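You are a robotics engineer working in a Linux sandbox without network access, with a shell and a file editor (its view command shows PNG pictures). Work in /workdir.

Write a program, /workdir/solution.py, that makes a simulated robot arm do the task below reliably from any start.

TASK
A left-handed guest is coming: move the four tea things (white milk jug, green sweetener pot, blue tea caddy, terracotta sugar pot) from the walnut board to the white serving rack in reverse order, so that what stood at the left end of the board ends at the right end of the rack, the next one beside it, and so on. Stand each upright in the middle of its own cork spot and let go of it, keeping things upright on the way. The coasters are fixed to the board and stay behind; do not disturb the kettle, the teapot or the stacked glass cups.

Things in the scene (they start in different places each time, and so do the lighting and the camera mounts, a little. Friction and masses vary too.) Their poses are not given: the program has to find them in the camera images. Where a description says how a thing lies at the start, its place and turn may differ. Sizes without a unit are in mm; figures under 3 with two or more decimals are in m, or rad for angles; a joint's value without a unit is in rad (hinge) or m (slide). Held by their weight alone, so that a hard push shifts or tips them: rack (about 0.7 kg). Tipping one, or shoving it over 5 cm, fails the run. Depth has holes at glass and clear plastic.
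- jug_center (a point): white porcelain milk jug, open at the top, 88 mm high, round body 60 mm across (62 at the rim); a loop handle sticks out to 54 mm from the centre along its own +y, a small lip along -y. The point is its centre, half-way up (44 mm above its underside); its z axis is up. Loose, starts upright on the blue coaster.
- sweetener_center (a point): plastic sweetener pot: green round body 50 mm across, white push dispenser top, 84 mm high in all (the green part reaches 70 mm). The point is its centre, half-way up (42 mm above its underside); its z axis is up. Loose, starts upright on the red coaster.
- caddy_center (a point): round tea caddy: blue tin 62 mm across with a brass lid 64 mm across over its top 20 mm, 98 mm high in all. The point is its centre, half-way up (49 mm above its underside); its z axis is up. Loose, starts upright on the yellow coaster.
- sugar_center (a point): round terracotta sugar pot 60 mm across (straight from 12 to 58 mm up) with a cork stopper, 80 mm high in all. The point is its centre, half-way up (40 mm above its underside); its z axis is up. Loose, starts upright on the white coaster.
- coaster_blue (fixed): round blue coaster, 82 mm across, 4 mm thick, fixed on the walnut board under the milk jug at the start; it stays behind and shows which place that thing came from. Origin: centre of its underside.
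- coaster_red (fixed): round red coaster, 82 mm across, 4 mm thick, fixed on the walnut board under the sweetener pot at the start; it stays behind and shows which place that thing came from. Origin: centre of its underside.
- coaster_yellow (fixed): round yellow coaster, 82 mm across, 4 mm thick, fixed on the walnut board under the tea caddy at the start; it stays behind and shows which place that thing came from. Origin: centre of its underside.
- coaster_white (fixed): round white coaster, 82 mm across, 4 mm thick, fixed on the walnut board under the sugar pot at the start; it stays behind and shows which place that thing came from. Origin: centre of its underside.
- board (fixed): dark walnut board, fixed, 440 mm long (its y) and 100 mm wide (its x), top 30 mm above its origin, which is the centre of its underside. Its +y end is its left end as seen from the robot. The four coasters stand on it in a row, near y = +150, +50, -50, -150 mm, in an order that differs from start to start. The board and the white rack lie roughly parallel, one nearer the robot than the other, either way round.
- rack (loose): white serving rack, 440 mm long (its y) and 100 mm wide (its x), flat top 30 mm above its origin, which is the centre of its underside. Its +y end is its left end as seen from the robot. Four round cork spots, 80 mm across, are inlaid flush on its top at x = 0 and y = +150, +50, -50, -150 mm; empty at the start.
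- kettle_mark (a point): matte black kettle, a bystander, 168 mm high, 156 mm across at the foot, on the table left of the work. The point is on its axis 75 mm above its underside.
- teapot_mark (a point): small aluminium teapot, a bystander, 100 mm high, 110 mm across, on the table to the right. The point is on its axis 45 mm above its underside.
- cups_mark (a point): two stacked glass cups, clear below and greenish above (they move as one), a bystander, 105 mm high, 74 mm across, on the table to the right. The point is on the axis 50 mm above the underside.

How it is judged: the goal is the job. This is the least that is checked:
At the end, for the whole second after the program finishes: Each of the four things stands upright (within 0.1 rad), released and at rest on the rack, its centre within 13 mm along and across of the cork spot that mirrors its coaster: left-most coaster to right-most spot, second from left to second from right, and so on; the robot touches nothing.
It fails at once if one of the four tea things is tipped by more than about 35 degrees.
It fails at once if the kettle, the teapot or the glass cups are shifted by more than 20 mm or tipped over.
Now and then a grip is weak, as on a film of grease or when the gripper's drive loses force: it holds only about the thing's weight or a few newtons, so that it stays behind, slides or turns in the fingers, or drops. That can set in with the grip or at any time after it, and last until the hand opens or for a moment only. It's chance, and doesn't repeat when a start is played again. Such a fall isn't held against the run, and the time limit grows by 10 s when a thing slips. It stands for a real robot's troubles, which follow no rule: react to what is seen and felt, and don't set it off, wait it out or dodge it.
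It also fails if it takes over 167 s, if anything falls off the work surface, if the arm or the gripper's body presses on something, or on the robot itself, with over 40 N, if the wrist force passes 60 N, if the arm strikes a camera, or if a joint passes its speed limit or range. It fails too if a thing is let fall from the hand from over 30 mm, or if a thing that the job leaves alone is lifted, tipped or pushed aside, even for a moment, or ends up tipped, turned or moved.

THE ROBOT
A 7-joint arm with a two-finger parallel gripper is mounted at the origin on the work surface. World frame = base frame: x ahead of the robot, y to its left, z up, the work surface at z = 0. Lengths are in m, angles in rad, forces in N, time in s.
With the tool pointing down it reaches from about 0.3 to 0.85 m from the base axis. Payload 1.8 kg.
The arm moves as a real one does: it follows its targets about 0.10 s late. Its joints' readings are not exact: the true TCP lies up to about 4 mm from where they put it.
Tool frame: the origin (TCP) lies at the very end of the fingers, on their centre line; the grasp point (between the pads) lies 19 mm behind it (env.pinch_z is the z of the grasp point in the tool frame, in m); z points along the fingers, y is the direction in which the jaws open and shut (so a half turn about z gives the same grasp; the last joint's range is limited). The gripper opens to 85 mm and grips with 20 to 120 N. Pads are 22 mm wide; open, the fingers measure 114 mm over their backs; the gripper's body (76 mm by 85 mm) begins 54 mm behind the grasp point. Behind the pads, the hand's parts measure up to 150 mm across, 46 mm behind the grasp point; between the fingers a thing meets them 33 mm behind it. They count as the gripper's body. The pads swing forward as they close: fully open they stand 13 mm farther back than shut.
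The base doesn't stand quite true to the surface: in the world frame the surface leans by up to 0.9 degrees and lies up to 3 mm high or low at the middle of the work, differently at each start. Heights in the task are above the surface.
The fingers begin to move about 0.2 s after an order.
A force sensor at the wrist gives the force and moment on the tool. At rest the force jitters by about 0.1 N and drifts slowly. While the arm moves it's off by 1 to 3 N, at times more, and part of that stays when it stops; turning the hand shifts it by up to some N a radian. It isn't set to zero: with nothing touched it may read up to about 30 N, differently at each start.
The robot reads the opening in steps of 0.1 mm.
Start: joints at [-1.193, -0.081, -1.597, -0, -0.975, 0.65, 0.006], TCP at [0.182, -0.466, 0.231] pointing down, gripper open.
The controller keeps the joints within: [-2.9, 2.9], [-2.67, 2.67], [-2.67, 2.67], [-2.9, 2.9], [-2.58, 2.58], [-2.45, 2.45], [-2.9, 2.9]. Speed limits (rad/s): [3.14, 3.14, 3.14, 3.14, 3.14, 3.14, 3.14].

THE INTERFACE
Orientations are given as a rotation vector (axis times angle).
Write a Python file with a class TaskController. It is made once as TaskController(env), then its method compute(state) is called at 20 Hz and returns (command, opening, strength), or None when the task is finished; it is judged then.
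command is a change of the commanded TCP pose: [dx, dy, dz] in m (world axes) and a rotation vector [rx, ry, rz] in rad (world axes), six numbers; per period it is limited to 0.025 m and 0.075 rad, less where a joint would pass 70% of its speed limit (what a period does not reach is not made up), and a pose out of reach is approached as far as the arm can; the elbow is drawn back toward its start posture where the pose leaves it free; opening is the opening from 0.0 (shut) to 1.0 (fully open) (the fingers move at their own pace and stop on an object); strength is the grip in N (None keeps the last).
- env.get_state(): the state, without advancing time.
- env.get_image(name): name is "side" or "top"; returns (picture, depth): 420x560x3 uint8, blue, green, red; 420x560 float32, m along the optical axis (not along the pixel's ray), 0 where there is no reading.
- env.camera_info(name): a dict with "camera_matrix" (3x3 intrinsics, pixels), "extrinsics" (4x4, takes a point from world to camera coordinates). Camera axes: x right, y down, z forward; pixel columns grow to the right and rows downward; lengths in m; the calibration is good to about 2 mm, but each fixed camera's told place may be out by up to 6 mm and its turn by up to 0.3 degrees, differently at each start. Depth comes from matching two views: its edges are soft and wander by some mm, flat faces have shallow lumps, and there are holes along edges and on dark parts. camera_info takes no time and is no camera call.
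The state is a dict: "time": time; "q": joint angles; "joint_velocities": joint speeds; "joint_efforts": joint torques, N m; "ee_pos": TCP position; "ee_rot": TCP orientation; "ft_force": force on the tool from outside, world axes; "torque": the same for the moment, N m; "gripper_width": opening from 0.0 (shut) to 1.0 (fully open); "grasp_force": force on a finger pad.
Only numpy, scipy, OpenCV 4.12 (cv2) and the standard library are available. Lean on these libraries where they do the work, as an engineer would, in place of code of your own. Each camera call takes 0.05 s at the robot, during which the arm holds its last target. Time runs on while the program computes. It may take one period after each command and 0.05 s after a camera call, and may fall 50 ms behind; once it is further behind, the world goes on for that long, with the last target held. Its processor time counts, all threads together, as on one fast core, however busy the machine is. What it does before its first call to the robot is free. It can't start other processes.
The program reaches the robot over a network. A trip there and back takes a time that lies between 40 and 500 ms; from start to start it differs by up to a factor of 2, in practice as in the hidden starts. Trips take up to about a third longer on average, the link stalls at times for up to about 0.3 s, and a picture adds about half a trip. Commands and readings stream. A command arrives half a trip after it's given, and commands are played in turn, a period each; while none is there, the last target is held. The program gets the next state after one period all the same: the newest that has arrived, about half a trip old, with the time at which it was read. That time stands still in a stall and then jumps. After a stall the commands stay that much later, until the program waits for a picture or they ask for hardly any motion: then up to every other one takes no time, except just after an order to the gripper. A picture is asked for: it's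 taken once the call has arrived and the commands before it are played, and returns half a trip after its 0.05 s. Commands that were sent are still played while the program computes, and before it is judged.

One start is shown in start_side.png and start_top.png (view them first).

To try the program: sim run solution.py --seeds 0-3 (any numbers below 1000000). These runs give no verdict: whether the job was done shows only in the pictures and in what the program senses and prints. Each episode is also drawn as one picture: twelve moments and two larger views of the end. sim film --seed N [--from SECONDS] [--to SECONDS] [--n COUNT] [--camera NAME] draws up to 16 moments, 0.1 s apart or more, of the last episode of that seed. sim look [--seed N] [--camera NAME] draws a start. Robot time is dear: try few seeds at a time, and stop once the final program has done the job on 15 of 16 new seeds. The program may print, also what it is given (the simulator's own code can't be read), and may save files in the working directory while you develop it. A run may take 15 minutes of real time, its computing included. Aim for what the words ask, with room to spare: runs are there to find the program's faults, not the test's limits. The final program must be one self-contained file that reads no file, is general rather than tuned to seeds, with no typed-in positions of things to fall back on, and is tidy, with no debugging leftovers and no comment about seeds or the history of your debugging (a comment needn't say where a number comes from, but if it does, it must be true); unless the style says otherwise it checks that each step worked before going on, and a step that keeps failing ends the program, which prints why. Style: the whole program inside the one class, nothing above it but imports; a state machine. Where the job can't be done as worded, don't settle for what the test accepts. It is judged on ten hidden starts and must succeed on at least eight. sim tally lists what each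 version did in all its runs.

View /workdir/start_side.png

View /workdir/start_top.png

```bash
cd /workdir; ls -la; sim --help; sim run --help; sim look --help; sim film --help; nproc; python3 -c "import cv2,scipy,numpy;print(cv2.__version__,scipy.__version__,numpy.__version__)"
```

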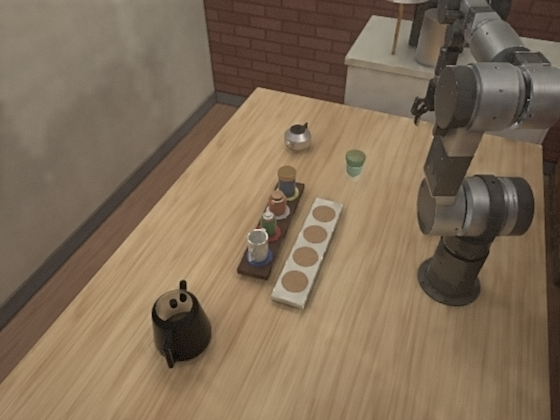

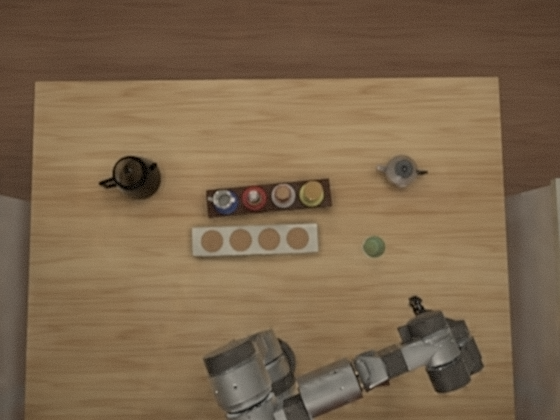

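```text
total 604
drwxr-xr-x  3 agent agent   4096 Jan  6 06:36 .
drwxr-xr-x 23 root  root    4096 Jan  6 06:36 ..
drwxr-xr-x  2 agent agent   4096 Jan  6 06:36 pics
-rw-r--r--  1 agent agent 297825 Jan  1  1970 start_side.png
-rw-r--r--  1 agent agent 305986 Jan  1  1970 start_top.png
usage: sim [-h] {run,look,film,tally} ...

positional arguments:
  {run,look,film,tally}

options:
  -h, --help            show this help message and exit
usage: sim run [-h] [--seeds SEEDS] [--film] program

positional arguments:
  program

options:
  -h, --help     show this help message and exit
  --seeds SEEDS
  --film
usage: sim look [-h] [--seed SEED] [--camera CAMERA]

options:
  -h, --help       show this help message and exit
  --seed SEED
  --camera CAMERA
usage: sim film [-h] [--seed SEED] [--from START] [--to STOP] [--n N]
                [--camera CAMERA]

options:
  -h, --help       show this help message and exit
  --seed SEED
  --from START
  --to STOP
  --n N
  --camera CAMERA
4
4.12.0 1.16.1 2.3.5
```

```bash
cd /workdir; mkdir -p data; cat > cap.py <<'E'
import numpy as np, pickle, os, time
class TaskController:
    def __init__(s, env):
        s.env=env
        print([a for a in dir(env) if not a.startswith('_')], env.pinch_z)
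    def compute(s, st):
        d={'state':st}
        for n in ('top','side'):
            d[n]=[]
            for i in range(4):
                d[n].append(s.env.get_image(n)); print(s.env.get_state()['time'])
            d[n+'_info']=s.env.camera_info(n)
        print(st, d['top_info'], d['side_info'])
        k=len(os.listdir('/workdir/data'))
        pickle.dump(d,open('/workdir/data/c%d_%d.pkl'%(k,time.time()*1000%1e6),'wb'))
        return None
E
sim run cap.py --seeds 0-5; ls data pics
```

```text
seed 0: ran (4.65 s)
  peaks (forces smoothed over 0.04 s; joint_speed as a share of its limit): {'wrist_N': 0.88, 'joint_speed': 0.01}
  printed:
    ['IKError', 'camera_info', 'get_image', 'get_state', 'pinch_z'] -0.0187
    0.2667
    0.7167
    1.125
    1.575
    1.9917
    2.425
    2.8167
    3.225
    {'time': 0.0, 'q': array([-1.19279451e+00, -7.57782130e-02, -1.60900785e+00,  1.31887541e-03,
           -9.77297253e-01,  6.50396028e-01,  6.20446678e-03]), 'joint_velocities': array([-0.00265158,  0.01930287, -0.03357654,  0.00425223, -0.01092236,
            0.00915694,  0.00046988]), 'joint_efforts': array([-2.02819238e-01, -3.37863632e+01,  3.69763418e+01, -1.76206071e+00,
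            2.14830213e+00,  3.16463731e-02,  3.17013020e-02]), 'ee_pos': array([ 0.17985489, -0.45975868,  0.22219398]), 'ee_rot': array([-2.58391073,  1.76573249,  0.02392688]), 'ft_force': array([  3.53600491,   6.53982817, -10.93785758]), 'torque': array([ 0.2007785 , -0.022341  ,  0.04895219]), 'grasp_force': 0.0, 'gripper_width': 1.000304449648712} {'camera_matrix': array([[529.20431279,   0.        , 279.66137871],
           [  0.        , 529.20431279, 208.99378947],
           [  0.        ,   0.        ,   1.        ]]), 'extrinsics': array([[-0.00734913, -0.99994358, -0.00766952, -0.03860028],
           [-0.99567175,  0.00802791, -0.09259224,  0.54488895],
           [ 0.09264859,  0.00695586, -0.99567457,  1.83574929],
           [ 0.        ,  0.        ,  0.        ,  1.        ]])} {'camera_matrix': array([[436.19683961,   0.        , 283.96661908],
           [  0.        , 436.19683961, 210.92071273],
           [  0.        ,   0.        ,   1.        ]]), 'extrinsics': array([[-0.93028376, -0.36665288,  0.0117384 ,  0.48534705],
           [-0.26570432,  0.65140106, -0.71068831,  0.22430441],
           [ 0.25292951, -0.66426074, -0.70340908,  1.3363191 ],
           [ 0.        ,  0.        ,  0.        ,  1.        ]])}
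seed 1: ran (4.36 s)
  peaks (forces smoothed over 0.04 s; joint_speed as a share of its limit): {'wrist_N': 0.87, 'joint_speed': 0.01}
  printed:
    ['IKError', 'camera_info', 'get_image', 'get_state', 'pinch_z'] -0.0187
    0.25
    0.65
    1.0417
    1.4
    1.7917
    2.175
    2.55
    2.95
    {'time': 0.0, 'q': array([-1.19292941e+00, -7.57416491e-02, -1.60900384e+00,  1.25713791e-03,
           -9.77278012e-01,  6.50374326e-01,  6.19909071e-03]), 'joint_velocities': array([-0.0024043 ,  0.01996298, -0.03074943,  0.00540465, -0.01097013,
            0.00756822,  0.0006577 ]), 'joint_efforts': array([ 3.36246996e-01, -3.39601770e+01,  3.69657515e+01, -1.63693609e+00,
            2.15667798e+00,  5.79245385e-02,  3.12024435e-02]), 'ee_pos': array([ 0.17977277, -0.45980557,  0.22218033]), 'ee_rot': array([-2.5838387 ,  1.76593435,  0.02396907]), 'ft_force': array([ 0.90305919, -6.41739967, -2.82540637]), 'torque': array([ 0.01589372, -0.01210094,  0.00906617]), 'grasp_force': 0.0, 'gripper_width': 1.000304449648712} {'camera_matrix': array([[529.20431279,   0.        , 279.66137871],
           [  0.        , 529.20431279, 208.99378947],
           [  0.        ,   0.        ,   1.        ]]), 'extrinsics': array([[-2.01557711e-02, -9.99791616e-01, -3.23565730e-03,
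            -1.41674361e-02],
           [-9.96069153e-01,  2.03597222e-02, -8.62074464e-02,
             5.40486685e-01],
           [ 8.62553592e-02,  1.48536087e-03, -9.96271954e-01,
             1.85875690e+00],
           [ 0.00000000e+00,  0.00000000e+00,  0.00000000e+00,
             1.00000000e+00]])} {'camera_matrix': array([[436.19683961,   0.        , 283.96661908],
           [  0.        , 436.19683961, 210.92071273],
           [  0.        ,   0.        ,   1.        ]]), 'extrinsics': array([[-0.94187116, -0.3359597 , -0.00313088,  0.49577554],
           [-0.23430822,  0.66351036, -0.71053055,  0.19950825],
           [ 0.240787  , -0.66849464, -0.70365939,  1.36074546],
           [ 0.        ,  0.        ,  0.        ,  1.        ]])}
seed 2: ran (3.41 s)
  peaks (forces smoothed over 0.04 s; joint_speed as a share of its limit): {'wrist_N': 0.87, 'joint_speed': 0.01}
  printed:
    ['IKError', 'camera_info', 'get_image', 'get_state', 'pinch_z'] -0.0187
    0.1833
    0.4583
    0.7083
    0.9833
    1.2333
    1.525
    1.775
    2.0417
    {'time': 0.0, 'q': array([-1.19275602e+00, -7.57836576e-02, -1.60901094e+00,  1.33247774e-03,
           -9.77303605e-01,  6.50411206e-01,  6.20116706e-03]), 'joint_velocities': array([-4.70162686e-04,  2.03660972e-02, -3.11645910e-02,  3.73954686e-03,
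           -1.14208828e-02,  6.64152758e-03, -6.81267506e-05]), 'joint_efforts': array([-3.28407752e-01, -3.37420641e+01,  3.69458208e+01, -1.78218251e+00,
            2.16279693e+00,  3.14162041e-02, -5.49289073e-03]), 'ee_pos': array([ 0.17987498, -0.45974164,  0.22219447]), 'ee_rot': array([-2.5839302 ,  1.76566533,  0.02394003]), 'ft_force': array([-0.26667002, -2.2951423 , -9.43521923]), 'torque': array([ 0.06178524, -0.13381056,  0.02891525]), 'grasp_force': 0.0, 'gripper_width': 1.000304449648712} {'camera_matrix': array([[529.20431279,   0.        , 279.66137871],
           [  0.        , 529.20431279, 208.99378947],
           [  0.        ,   0.        ,   1.        ]]), 'extrinsics': array([[ 0.01456341, -0.99987193,  0.00663531, -0.05018258],
           [-0.99487766, -0.01515392, -0.09994397,  0.54822015],
           [ 0.10003172, -0.00514579, -0.99497094,  1.85501021],
           [ 0.        ,  0.        ,  0.        ,  1.        ]])} {'camera_matrix': array([[436.19683961,   0.        , 283.96661908],
           [  0.        , 436.19683961, 210.92071273],
           [  0.        ,   0.        ,   1.        ]]), 'extrinsics': array([[-0.93043883, -0.36641993, -0.00447483,  0.50189744],
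           [-0.25580317,  0.65820004, -0.70805186,  0.22531704],
           [ 0.26238965, -0.65765427, -0.70614626,  1.36784936],
           [ 0.        ,  0.        ,  0.        ,  1.        ]])}
seed 3: ran (4.11 s)
  peaks (forces smoothed over 0.04 s; joint_speed as a share of its limit): {'wrist_N': 0.88, 'joint_speed': 0.01}
  printed:
    ['IKError', 'camera_info', 'get_image', 'get_state', 'pinch_z'] -0.0187
    0.25
    0.6
    0.9333
    1.3083
    1.65
    1.9917
    2.35
    2.6917
    {'time': 0.0, 'q': array([-1.19270769e+00, -7.56999286e-02, -1.60900085e+00,  1.37154642e-03,
           -9.77248117e-01,  6.50323442e-01,  6.20197838e-03]), 'joint_velocities': array([-1.07938039e-03,  2.08271016e-02, -3.23624400e-02,  4.23864398e-03,
           -1.15675001e-02,  5.55322109e-03,  8.39902985e-05]), 'joint_efforts': array([ -0.48955088, -34.2377859 ,  36.92046338,  -1.86643345,
             2.10568651,   0.08776872,   0.03833453]), 'ee_pos': array([ 0.17993126, -0.45977236,  0.22216105]), 'ee_rot': array([-2.58398015,  1.76560619,  0.02381608]), 'ft_force': array([3.14240891, 0.11441607, 0.54162079]), 'torque': array([-0.00598748, -0.04598032,  0.01788257]), 'grasp_force': 0.0, 'gripper_width': 1.000304449648712} {'camera_matrix': array([[529.20431279,   0.        , 279.66137871],
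           [  0.        , 529.20431279, 208.99378947],
           [  0.        ,   0.        ,   1.        ]]), 'extrinsics': array([[ 0.02344946, -0.99969786, -0.00736909, -0.03175923],
           [-0.99550485, -0.02267326, -0.09195663,  0.52242011],
           [ 0.09176176,  0.0094923 , -0.99573575,  1.85791265],
           [ 0.        ,  0.        ,  0.        ,  1.        ]])} {'camera_matrix': array([[436.19683961,   0.        , 283.96661908],
           [  0.        , 436.19683961, 210.92071273],
           [  0.        ,   0.        ,   1.        ]]), 'extrinsics': array([[-0.93415792, -0.35679013, -0.0070564 ,  0.47307677],
           [-0.23712067,  0.63537044, -0.73490012,  0.22362522],
           [ 0.26668854, -0.68483955, -0.67813864,  1.34496095],
           [ 0.        ,  0.        ,  0.        ,  1.        ]])}
seed 4: ran (4.2 s)
  peaks (forces smoothed over 0.04 s; joint_speed as a share of its limit): {'wrist_N': 0.11, 'joint_speed': 0.0}
  printed:
    ['IKError', 'camera_info', 'get_image', 'get_state', 'pinch_z'] -0.0187
    0.2667
    0.6167
    0.9583
    1.35
    1.7
    2.0833
    2.4333
    2.8
    {'time': 0.0, 'q': array([-1.19293672e+00, -7.55116530e-02, -1.59726612e+00,  1.28747350e-03,
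           -9.77417429e-01,  6.50438674e-01,  6.19632062e-03]), 'joint_velocities': array([-1.87350023e-04, -6.40709846e-04, -5.45372414e-04,  4.29276864e-04,
            1.38299968e-05,  1.52578353e-04, -5.56058647e-05]), 'joint_efforts': array([ 2.89683065e-01, -3.44706222e+01,  4.68557393e+01, -1.68665184e+00,
            2.20195812e+00,  7.34052727e-02, -1.38555434e-02]), 'ee_pos': array([ 0.18154375, -0.46424097,  0.22816473]), 'ee_rot': array([-2.58910474,  1.76952506,  0.00929595]), 'ft_force': array([-7.96483394, -0.78173917, -2.34280848]), 'torque': array([-0.02641959,  0.2085664 ,  0.07425236]), 'grasp_force': 0.0, 'gripper_width': 1.000304449648712} {'camera_matrix': array([[529.20431279,   0.        , 279.66137871],
           [  0.        , 529.20431279, 208.99378947],
           [  0.        ,   0.        ,   1.        ]]), 'extrinsics': array([[ 0.01196308, -0.99990934, -0.00618013, -0.03023781],
           [-0.99570838, -0.01134514, -0.09184835,  0.54487749],
           [ 0.09176991,  0.00725239, -0.99575383,  1.86237433],
           [ 0.        ,  0.        ,  0.        ,  1.        ]])} {'camera_matrix': array([[436.19683961,   0.        , 283.96661908],
           [  0.        , 436.19683961, 210.92071273],
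           [  0.        ,   0.        ,   1.        ]]), 'extrinsics': array([[-0.94478417, -0.32740462,  0.01375068,  0.47239084],
           [-0.2420064 ,  0.66883042, -0.7029216 ,  0.21741358],
           [ 0.22094291, -0.66743695, -0.71113441,  1.36265689],
           [ 0.        ,  0.        ,  0.        ,  1.        ]])}
seed 5: ran (3.53 s)
  peaks (forces smoothed over 0.04 s; joint_speed as a share of its limit): {'wrist_N': 0.88, 'joint_speed': 0.01}
  printed:
    ['IKError', 'camera_info', 'get_image', 'get_state', 'pinch_z'] -0.0187
    0.2167
    0.4833
    0.7583
    1.0417
    1.3167
    1.6
    1.8917
    2.1583
    {'time': 0.0, 'q': array([-1.19276467e+00, -7.58149629e-02, -1.60901633e+00,  1.32020573e-03,
           -9.77316104e-01,  6.50432721e-01,  6.19542003e-03]), 'joint_velocities': array([-0.00187695,  0.01861125, -0.0316207 ,  0.00449893, -0.01067368,
            0.00608211, -0.00064181]), 'joint_efforts': array([-2.76343915e-01, -3.36057835e+01,  3.69962572e+01, -1.81886871e+00,
            2.15881756e+00,  1.06592070e-02,  4.57253212e-02]), 'ee_pos': array([ 0.17986167, -0.45973425,  0.2222066 ]), 'ee_rot': array([-2.58393159,  1.76567281,  0.02396117]), 'ft_force': array([ 1.38987725, -7.65334128, -1.53502476]), 'torque': array([-0.5210615 , -0.04854566, -0.20975635]), 'grasp_force': 0.0, 'gripper_width': 1.000304449648712} {'camera_matrix': array([[529.20431279,   0.        , 279.66137871],
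           [  0.        , 529.20431279, 208.99378947],
           [  0.        ,   0.        ,   1.        ]]), 'extrinsics': array([[-1.61810504e-02, -9.99865952e-01, -2.50013961e-03,
            -3.13496601e-02],
           [-9.95835785e-01,  1.63400941e-02, -8.96888580e-02,
             5.33034005e-01],
           [ 8.97176879e-02,  1.03846856e-03, -9.95966695e-01,
             1.84642523e+00],
           [ 0.00000000e+00,  0.00000000e+00,  0.00000000e+00,
             1.00000000e+00]])} {'camera_matrix': array([[436.19683961,   0.        , 283.96661908],
           [  0.        , 436.19683961, 210.92071273],
           [  0.        ,   0.        ,   1.        ]]), 'extrinsics': array([[-0.93954121, -0.34155523, -0.02454244,  0.48972386],
           [-0.22308587,  0.66488114, -0.71285747,  0.21397001],
           [ 0.25979801, -0.66428389, -0.70087938,  1.35533943],
           [ 0.        ,  0.        ,  0.        ,  1.        ]])}
6 run
data:
c0_406694.pkl
c1_407033.pkl
c2_407408.pkl
c3_407594.pkl
c4_412073.pkl
c5_412656.pkl

pics:
```

```bash
cd /workdir; cat > v.py <<'E'
import numpy as np, pickle, glob, cv2
D=[pickle.load(open(f,'rb')) for f in sorted(glob.glob('data/c*.pkl'))]
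def cloud(dep,info):
    K=info['camera_matrix'];T=np.linalg.inv(info['extrinsics'])
    v,u=np.mgrid[:420,:560]
    P=np.stack([(u-K[0,2])/K[0,0]*dep,(v-K[1,2])/K[1,1]*dep,dep],-1)
    return P@T[:3,:3].T+T[:3,3]
if __name__=='__main__':
  rows=[]
  for d in D:
    im=np.mean([a for a,b in d['top']],0).astype(np.uint8); dep=d['top'][0][1]
    z=cloud(dep,d['top_info'])[...,2]
    c=cv2.applyColorMap(np.clip((z+.02)/.17*255,0,255).astype(np.uint8),cv2.COLORMAP_TURBO);c[dep==0]=0
    rows.append(np.hstack([cv2.resize(x[150:290,160:380],None,fx=3.5,fy=3.5,interpolation=cv2.INTER_CUBIC) for x in (im,c)]))
  cv2.imwrite('pics/t1.png',np.vstack(rows[:3]));cv2.imwrite('pics/t2.png',np.vstack(rows[3:]))
  rows=[]
  for d in D:
    im=np.mean([a for a,b in d['side']],0).astype(np.uint8); dep=d['side'][0][1]
    z=cloud(dep,d['side_info'])[...,2]
    c=cv2.applyColorMap(np.clip((z+.02)/.17*255,0,255).astype(np.uint8),cv2.COLORMAP_TURBO);c[dep==0]=0
    rows.append(np.hstack([cv2.resize(x[150:330,200:390],None,fx=4,fy=4,interpolation=cv2.INTER_CUBIC) for x in (im,c)]))
  cv2.imwrite('pics/s1.png',np.vstack(rows[:2]))
  cv2.imwrite('pics/all.png',np.vstack([np.hstack([d['top'][0][0] for d in D[i:i+3]]) for i in (0,3)]))
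  d=D[0]
  for n in ('top','side'):
    a=np.array([b for a,b in d[n]]); m=(a>0).all(0); print(np.median(a.std(0)[m]), np.median(np.array([a for a,b in d[n]]).std(0)))
E
python3 v.py
```

View /workdir/pics/t1.png

View /workdir/pics/t2.png

View /workdir/pics/s1.png

View /workdir/pics/all.png

```text
0.0047573103 1.8708286933869707
0.00353829 1.118033988749895
```

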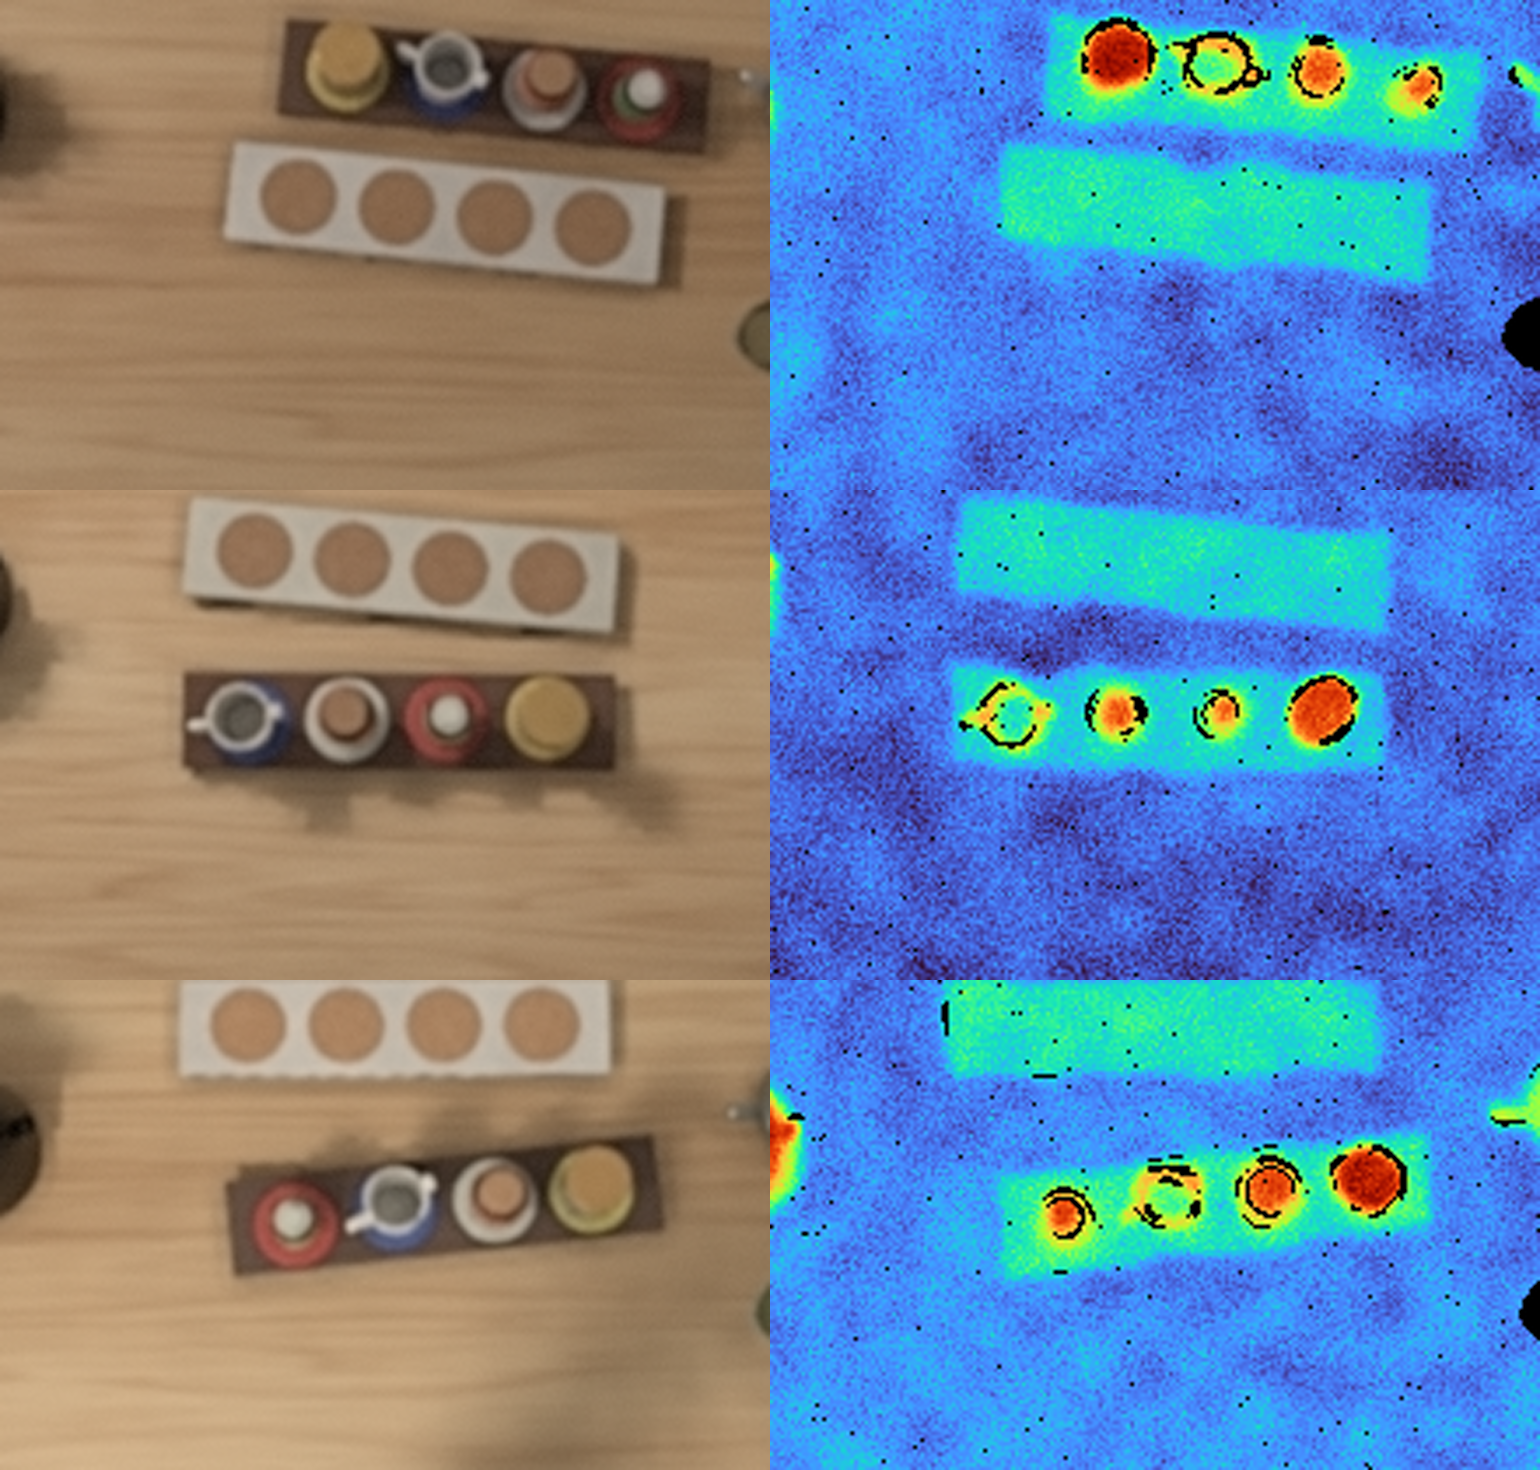

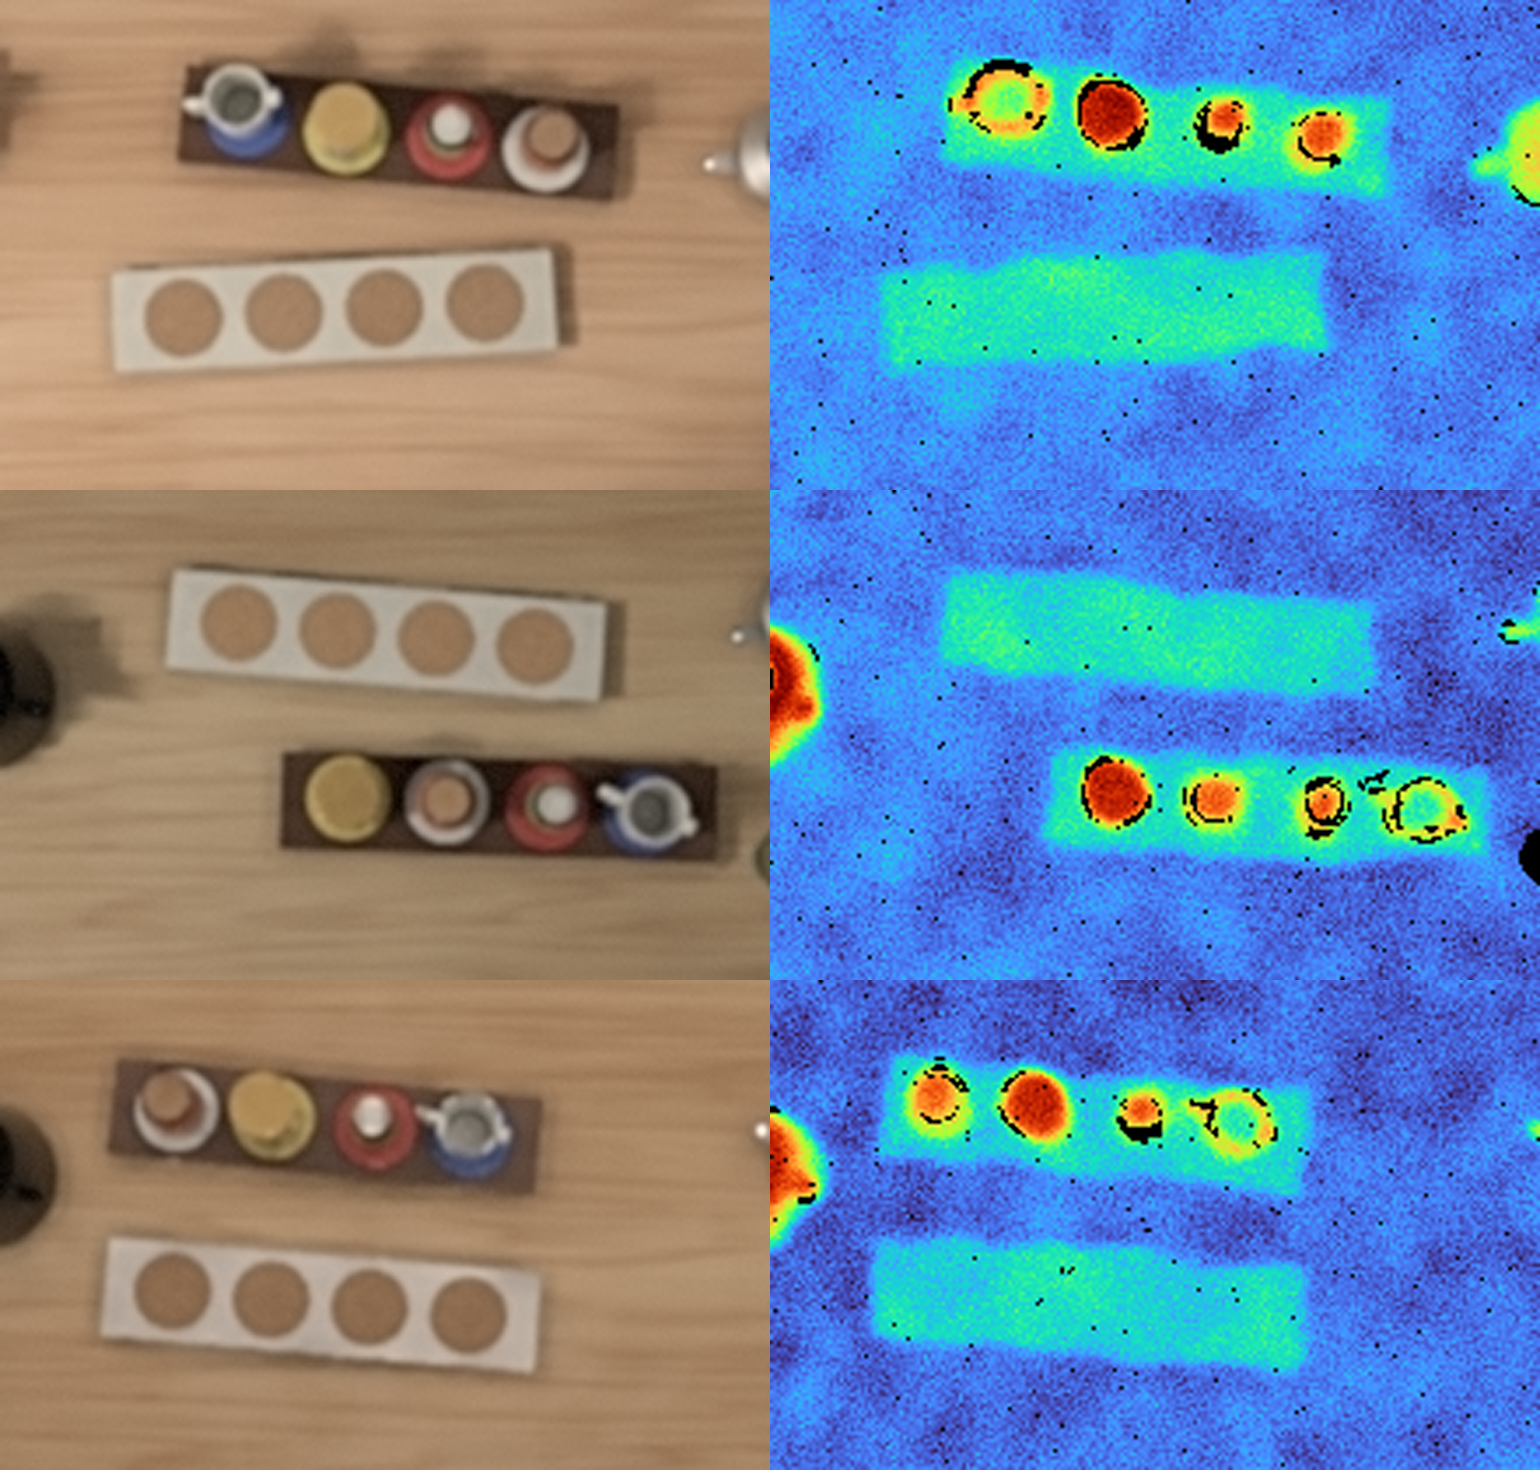

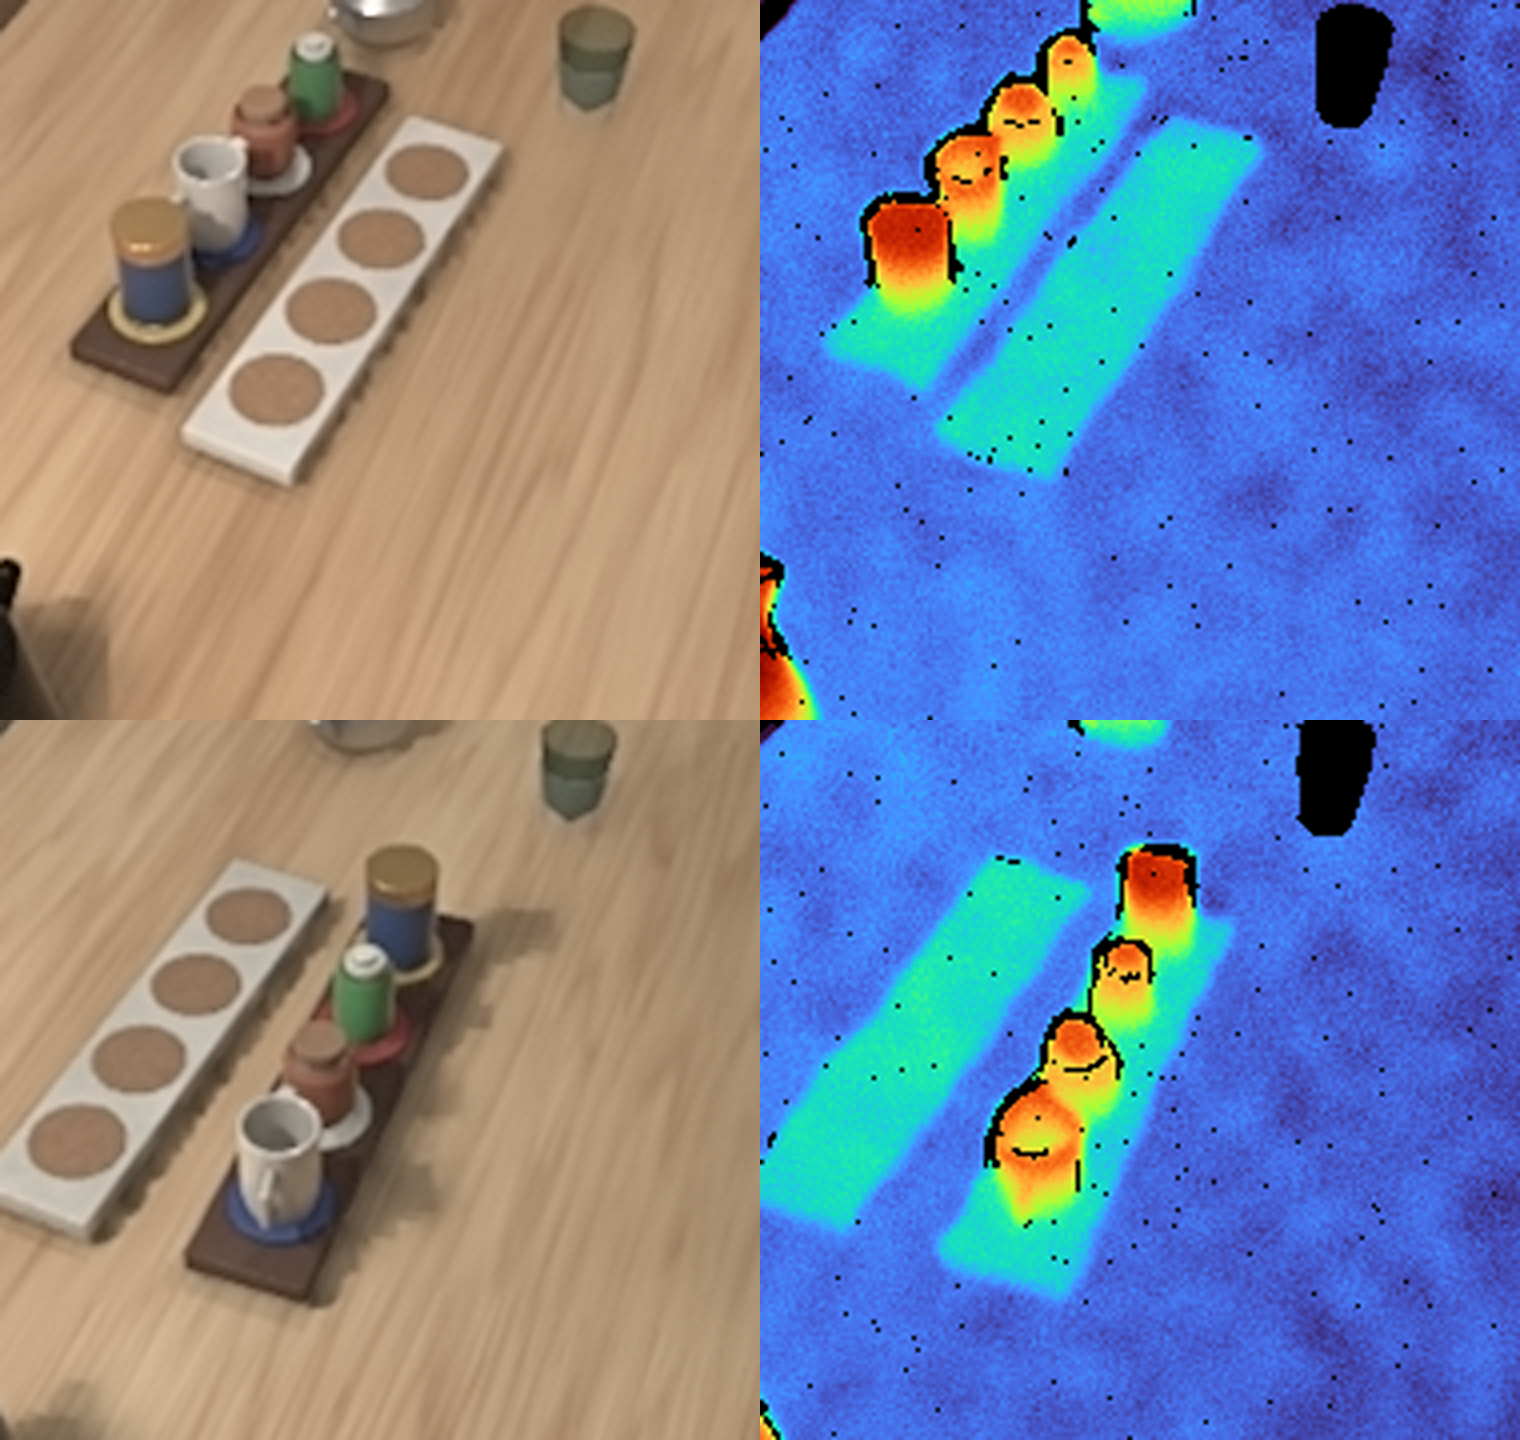

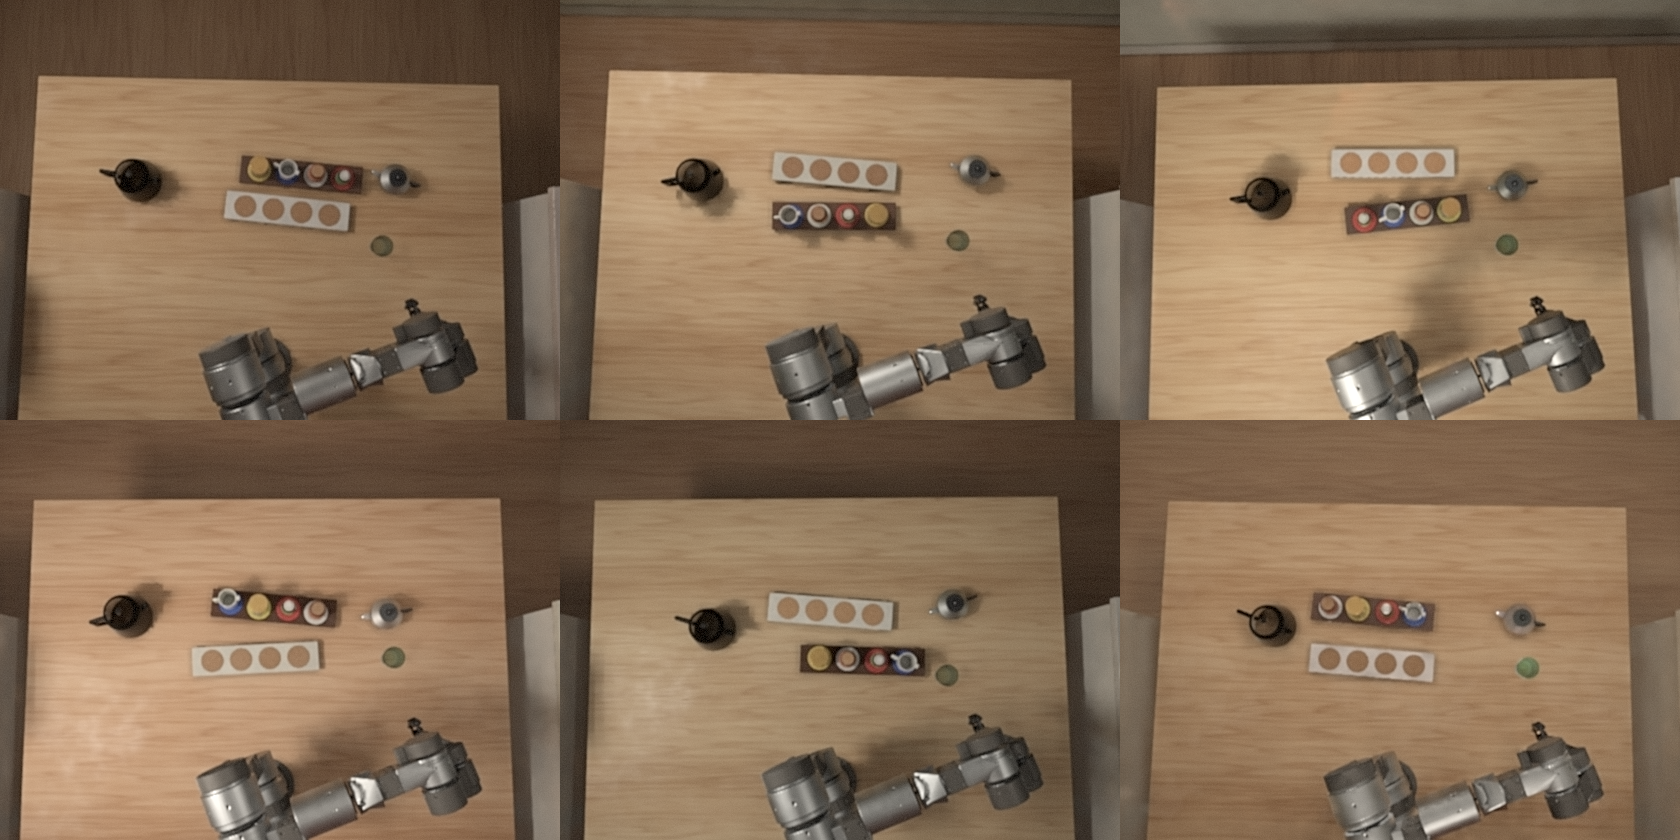

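```bash
cd /workdir; cat > p.py <<'E'
from v import *
import time
def plane(P,m):
    Q=P[m]; A=np.c_[Q[:,0]-.55,Q[:,1],np.ones(len(Q))]; k=np.abs(Q[:,2])<.025
    for i in range(4):
        c=np.linalg.lstsq(A[k],Q[k,2],rcond=None)[0]; k=np.abs(A@c-Q[:,2])<.012
    return c
def proj(P,info):
    E=info['extrinsics'];Q=(P@E[:3,:3].T+E[:3,3])@info['camera_matrix'].T
    return (Q[...,:2]/Q[...,2:]).astype(np.float32)
for d in D:
  out=[]
  for n in ('top','side'):
    dep=np.median([b for a,b in d[n]],0);P=cloud(dep,d[n+'_info'])
    m=(dep>0)&(P[...,0]>.2)&(P[...,0]<.9)&(abs(P[...,1])<.5)
    c=plane(P,m)
    im=np.mean([a for a,b in d[n]],0).astype(np.float32)
    X,Y=np.mgrid[.3:.85:.001,-.4:.4:.001]
    uv=proj(np.stack([X,Y,X*0+.03],-1),d[n+'_info'])
    o=cv2.remap(im,uv[...,0],uv[...,1],cv2.INTER_LINEAR)
    w=o[...,0]/o[...,2]
    best=None
    for a in np.arange(-12,12.1,1.):
        u,v=np.mgrid[-110:111,-250:251]*.001;ca,sa=np.cos(np.radians(a)),np.sin(np.radians(a))
        x,y=u*ca+v*sa,-u*sa+v*ca
        t=((abs(x)<.05)&(abs(y)<.22)&((np.hypot(x,(y%.1)-.05)>.04)|(abs(y)>.2))).astype(np.float32)
        r=cv2.matchTemplate(np.clip(w,.4,.9)*np.clip(o[...,0]/100,0,1),t,cv2.TM_CCOEFF_NORMED);_,mx,_,l=cv2.minMaxLoc(r)
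        if best is None or mx>best[0]:best=(round(mx,2),a,l[1]+410,l[0]-150)
    print(n,np.round(np.degrees(c[:2]),2),round(c[2]*1000,1),best,np.round(np.linalg.inv(d[n+'_info']['extrinsics'])[:3,3],2))
E
python3 p.py
cat > mv.py <<'E'
import numpy as np, pickle
from scipy.spatial.transform import Rotation as R
class TaskController:
    def __init__(s, env):
        s.env=env; s.g=s.run(); s.log=[]; s.o=1.; s.pics=[]
    def compute(s, st):
        s.st=st; c=next(s.g,None)
        if c is None:
            pickle.dump((s.log,s.pics,{n:s.env.camera_info(n) for n in('top','side')}),open('/workdir/data/mv.pkl','wb')); return None
        s.log.append((st,s.p.copy())); return c,s.o,30
    def wait(s,n):
        for i in range(n): yield np.zeros(6)
    def move(s,p,yaw,T):
        r=R.from_euler('z',yaw)*R.from_matrix([[0,-1,0],[-1,0,0],[0,0,-1]])
        d=np.r_[np.array(p)-s.p,(r*s.r.inv()).as_rotvec()]; n=int(T*20)
        t=np.linspace(0,1,n+1); f=np.diff(t**3*(10-15*t+6*t*t))
        for k in f:
            s.p=s.p+d[:3]*k; yield d*k
        s.r=r
        yield from s.wait(16)
        print(s.st['time'],np.round((s.st['ee_pos']-s.p)*1000,1),np.round((R.from_rotvec(s.st['ee_rot'])*r.inv()).as_rotvec(),4),np.round(s.st['q'],2),np.round(s.st['ft_force'],1))
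    def pic(s):
        s.pics.append((s.env.get_image('side'),s.env.get_image('top'),s.env.get_state()))
    def run(s):
        s.p=s.st['ee_pos'].copy()
        yield from s.wait(20)
        s.p=s.st['ee_pos'].copy(); s.r=R.from_rotvec(s.st['ee_rot']); print(s.p); s.pic()
        yield from s.move([.5,-.05,.23],0,3)
        yield from s.move([.5,-.05,.07],0,1.5); s.pic()
        s.o=.7
        yield from s.wait(20); s.pic()
        s.o=0
        yield from s.wait(25); s.pic()
        yield from s.move([.5,.1,.07],0,1.5); s.pic()
        yield from s.move([.5,.1,.2],0,1.5); s.pic()
        yield from s.move([.72,.2,.2],0,1.5); s.pic()
        yield from s.move([.72,-.2,.2],0,2); s.pic()
        yield from s.move([.3,-.25,.2],0,2); s.pic()
E
sim run mv.py --seeds 0
```

```text
top [0.41 0.58] 5.9 (0.79, np.float64(-5.0), 544, -67) [ 0.36 -0.03  1.9 ]
side [0.4  0.65] 3.2 (0.68, np.float64(-5.0), 545, -58) [0.17 0.94 1.13]
top [ 0.77 -0.03] 1.9 (0.76, np.float64(-4.0), 659, 3) [ 0.35 -0.04  1.9 ]
side [ 0.9  -0.09] 2.8 (0.73, np.float64(-4.0), 659, 5) [0.14 0.95 1.08]
top [-0.87  0.19] 9.1 (0.87, np.float64(-1.0), 706, -2) [ 0.38 -0.03  1.9 ]
side [-0.77 -0.08] -5.4 (0.86, np.float64(-1.0), 706, -11) [0.19 0.94 1.1 ]
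top [-0.13  0.58] 8.8 (0.85, np.float64(2.0), 442, 44) [ 0.37 -0.06  1.88]
side [-0.29  0.59] -3.0 (0.86, np.float64(2.0), 432, 46) [0.17 0.92 1.09]
top [-0.06  0.8 ] 4.6 (0.81, np.float64(-5.0), 596, -7) [ 0.36 -0.04  1.89]
side [0.04 0.83] -0.0 (0.86, np.float64(-6.0), 597, -3) [0.16 0.93 1.11]
top [-0.7  -0.16] 1.3 (0.82, np.float64(-4.0), 426, 76) [ 0.37 -0.04  1.9 ]
side [-0.63  0.03] -3.4 (0.82, np.float64(-4.0), 430, 78) [0.2  0.92 1.12]
seed 0: ran (30.97 s, 0.07 s of it while the program computed)
  peaks (forces smoothed over 0.04 s; joint_speed as a share of its limit): {'wrist_N': 5.35, 'joint_speed': 0.32}
  printed:
    [ 0.17986589 -0.45967191  0.22208048]
    5.5583 [ 1.7 -6.3  9.2] [-0.0195  0.0013 -0.0006] [-0.09 -0.07 -1.57 -0.02 -0.97  0.66  1.48] [  5.1   5.8 -11.5]
    7.85 [ 1.8 -5.9  9.3] [-0.0196  0.0009  0.0004] [-0.09  0.04 -1.79 -0.02 -0.85  0.46  1.49] [  5.6   6.1 -11.7]
    14.9167 [ 1.8 -6.7  9.2] [-0.0203  0.0013 -0.0004] [ 0.21  0.07 -1.77 -0.02 -0.85  0.47  1.78] [  5.3   5.6 -11.6]
    18.075 [ 1.6 -6.1  9. ] [-0.0195  0.0018 -0.0002] [ 0.21 -0.04 -1.6  -0.02 -0.95  0.63  1.78] [  5.1   6.  -11.8]
    21.25 [ 2.4 -6.   9.8] [-0.0194 -0.      0.    ] [ 0.28  0.65 -0.84 -0.02 -0.68  0.98  1.85] [  5.4   6.  -11.2]
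    24.875 [ 2.1 -5.5  9.4] [-0.0187  0.0005  0.0004] [-0.26  0.64 -0.85 -0.02 -0.66  0.98  1.31] [  4.9   6.3 -11.3]
    28.4167 [ 2.  -6.3  9.4] [-0.0203  0.0008  0.0004] [-0.68 -0.39 -1.89 -0.02 -1.08  0.55  0.89] [  5.1   6.2 -11.3]
seed 0 drawn, picture: /workdir/pics/film_7_0.png
1 run
```

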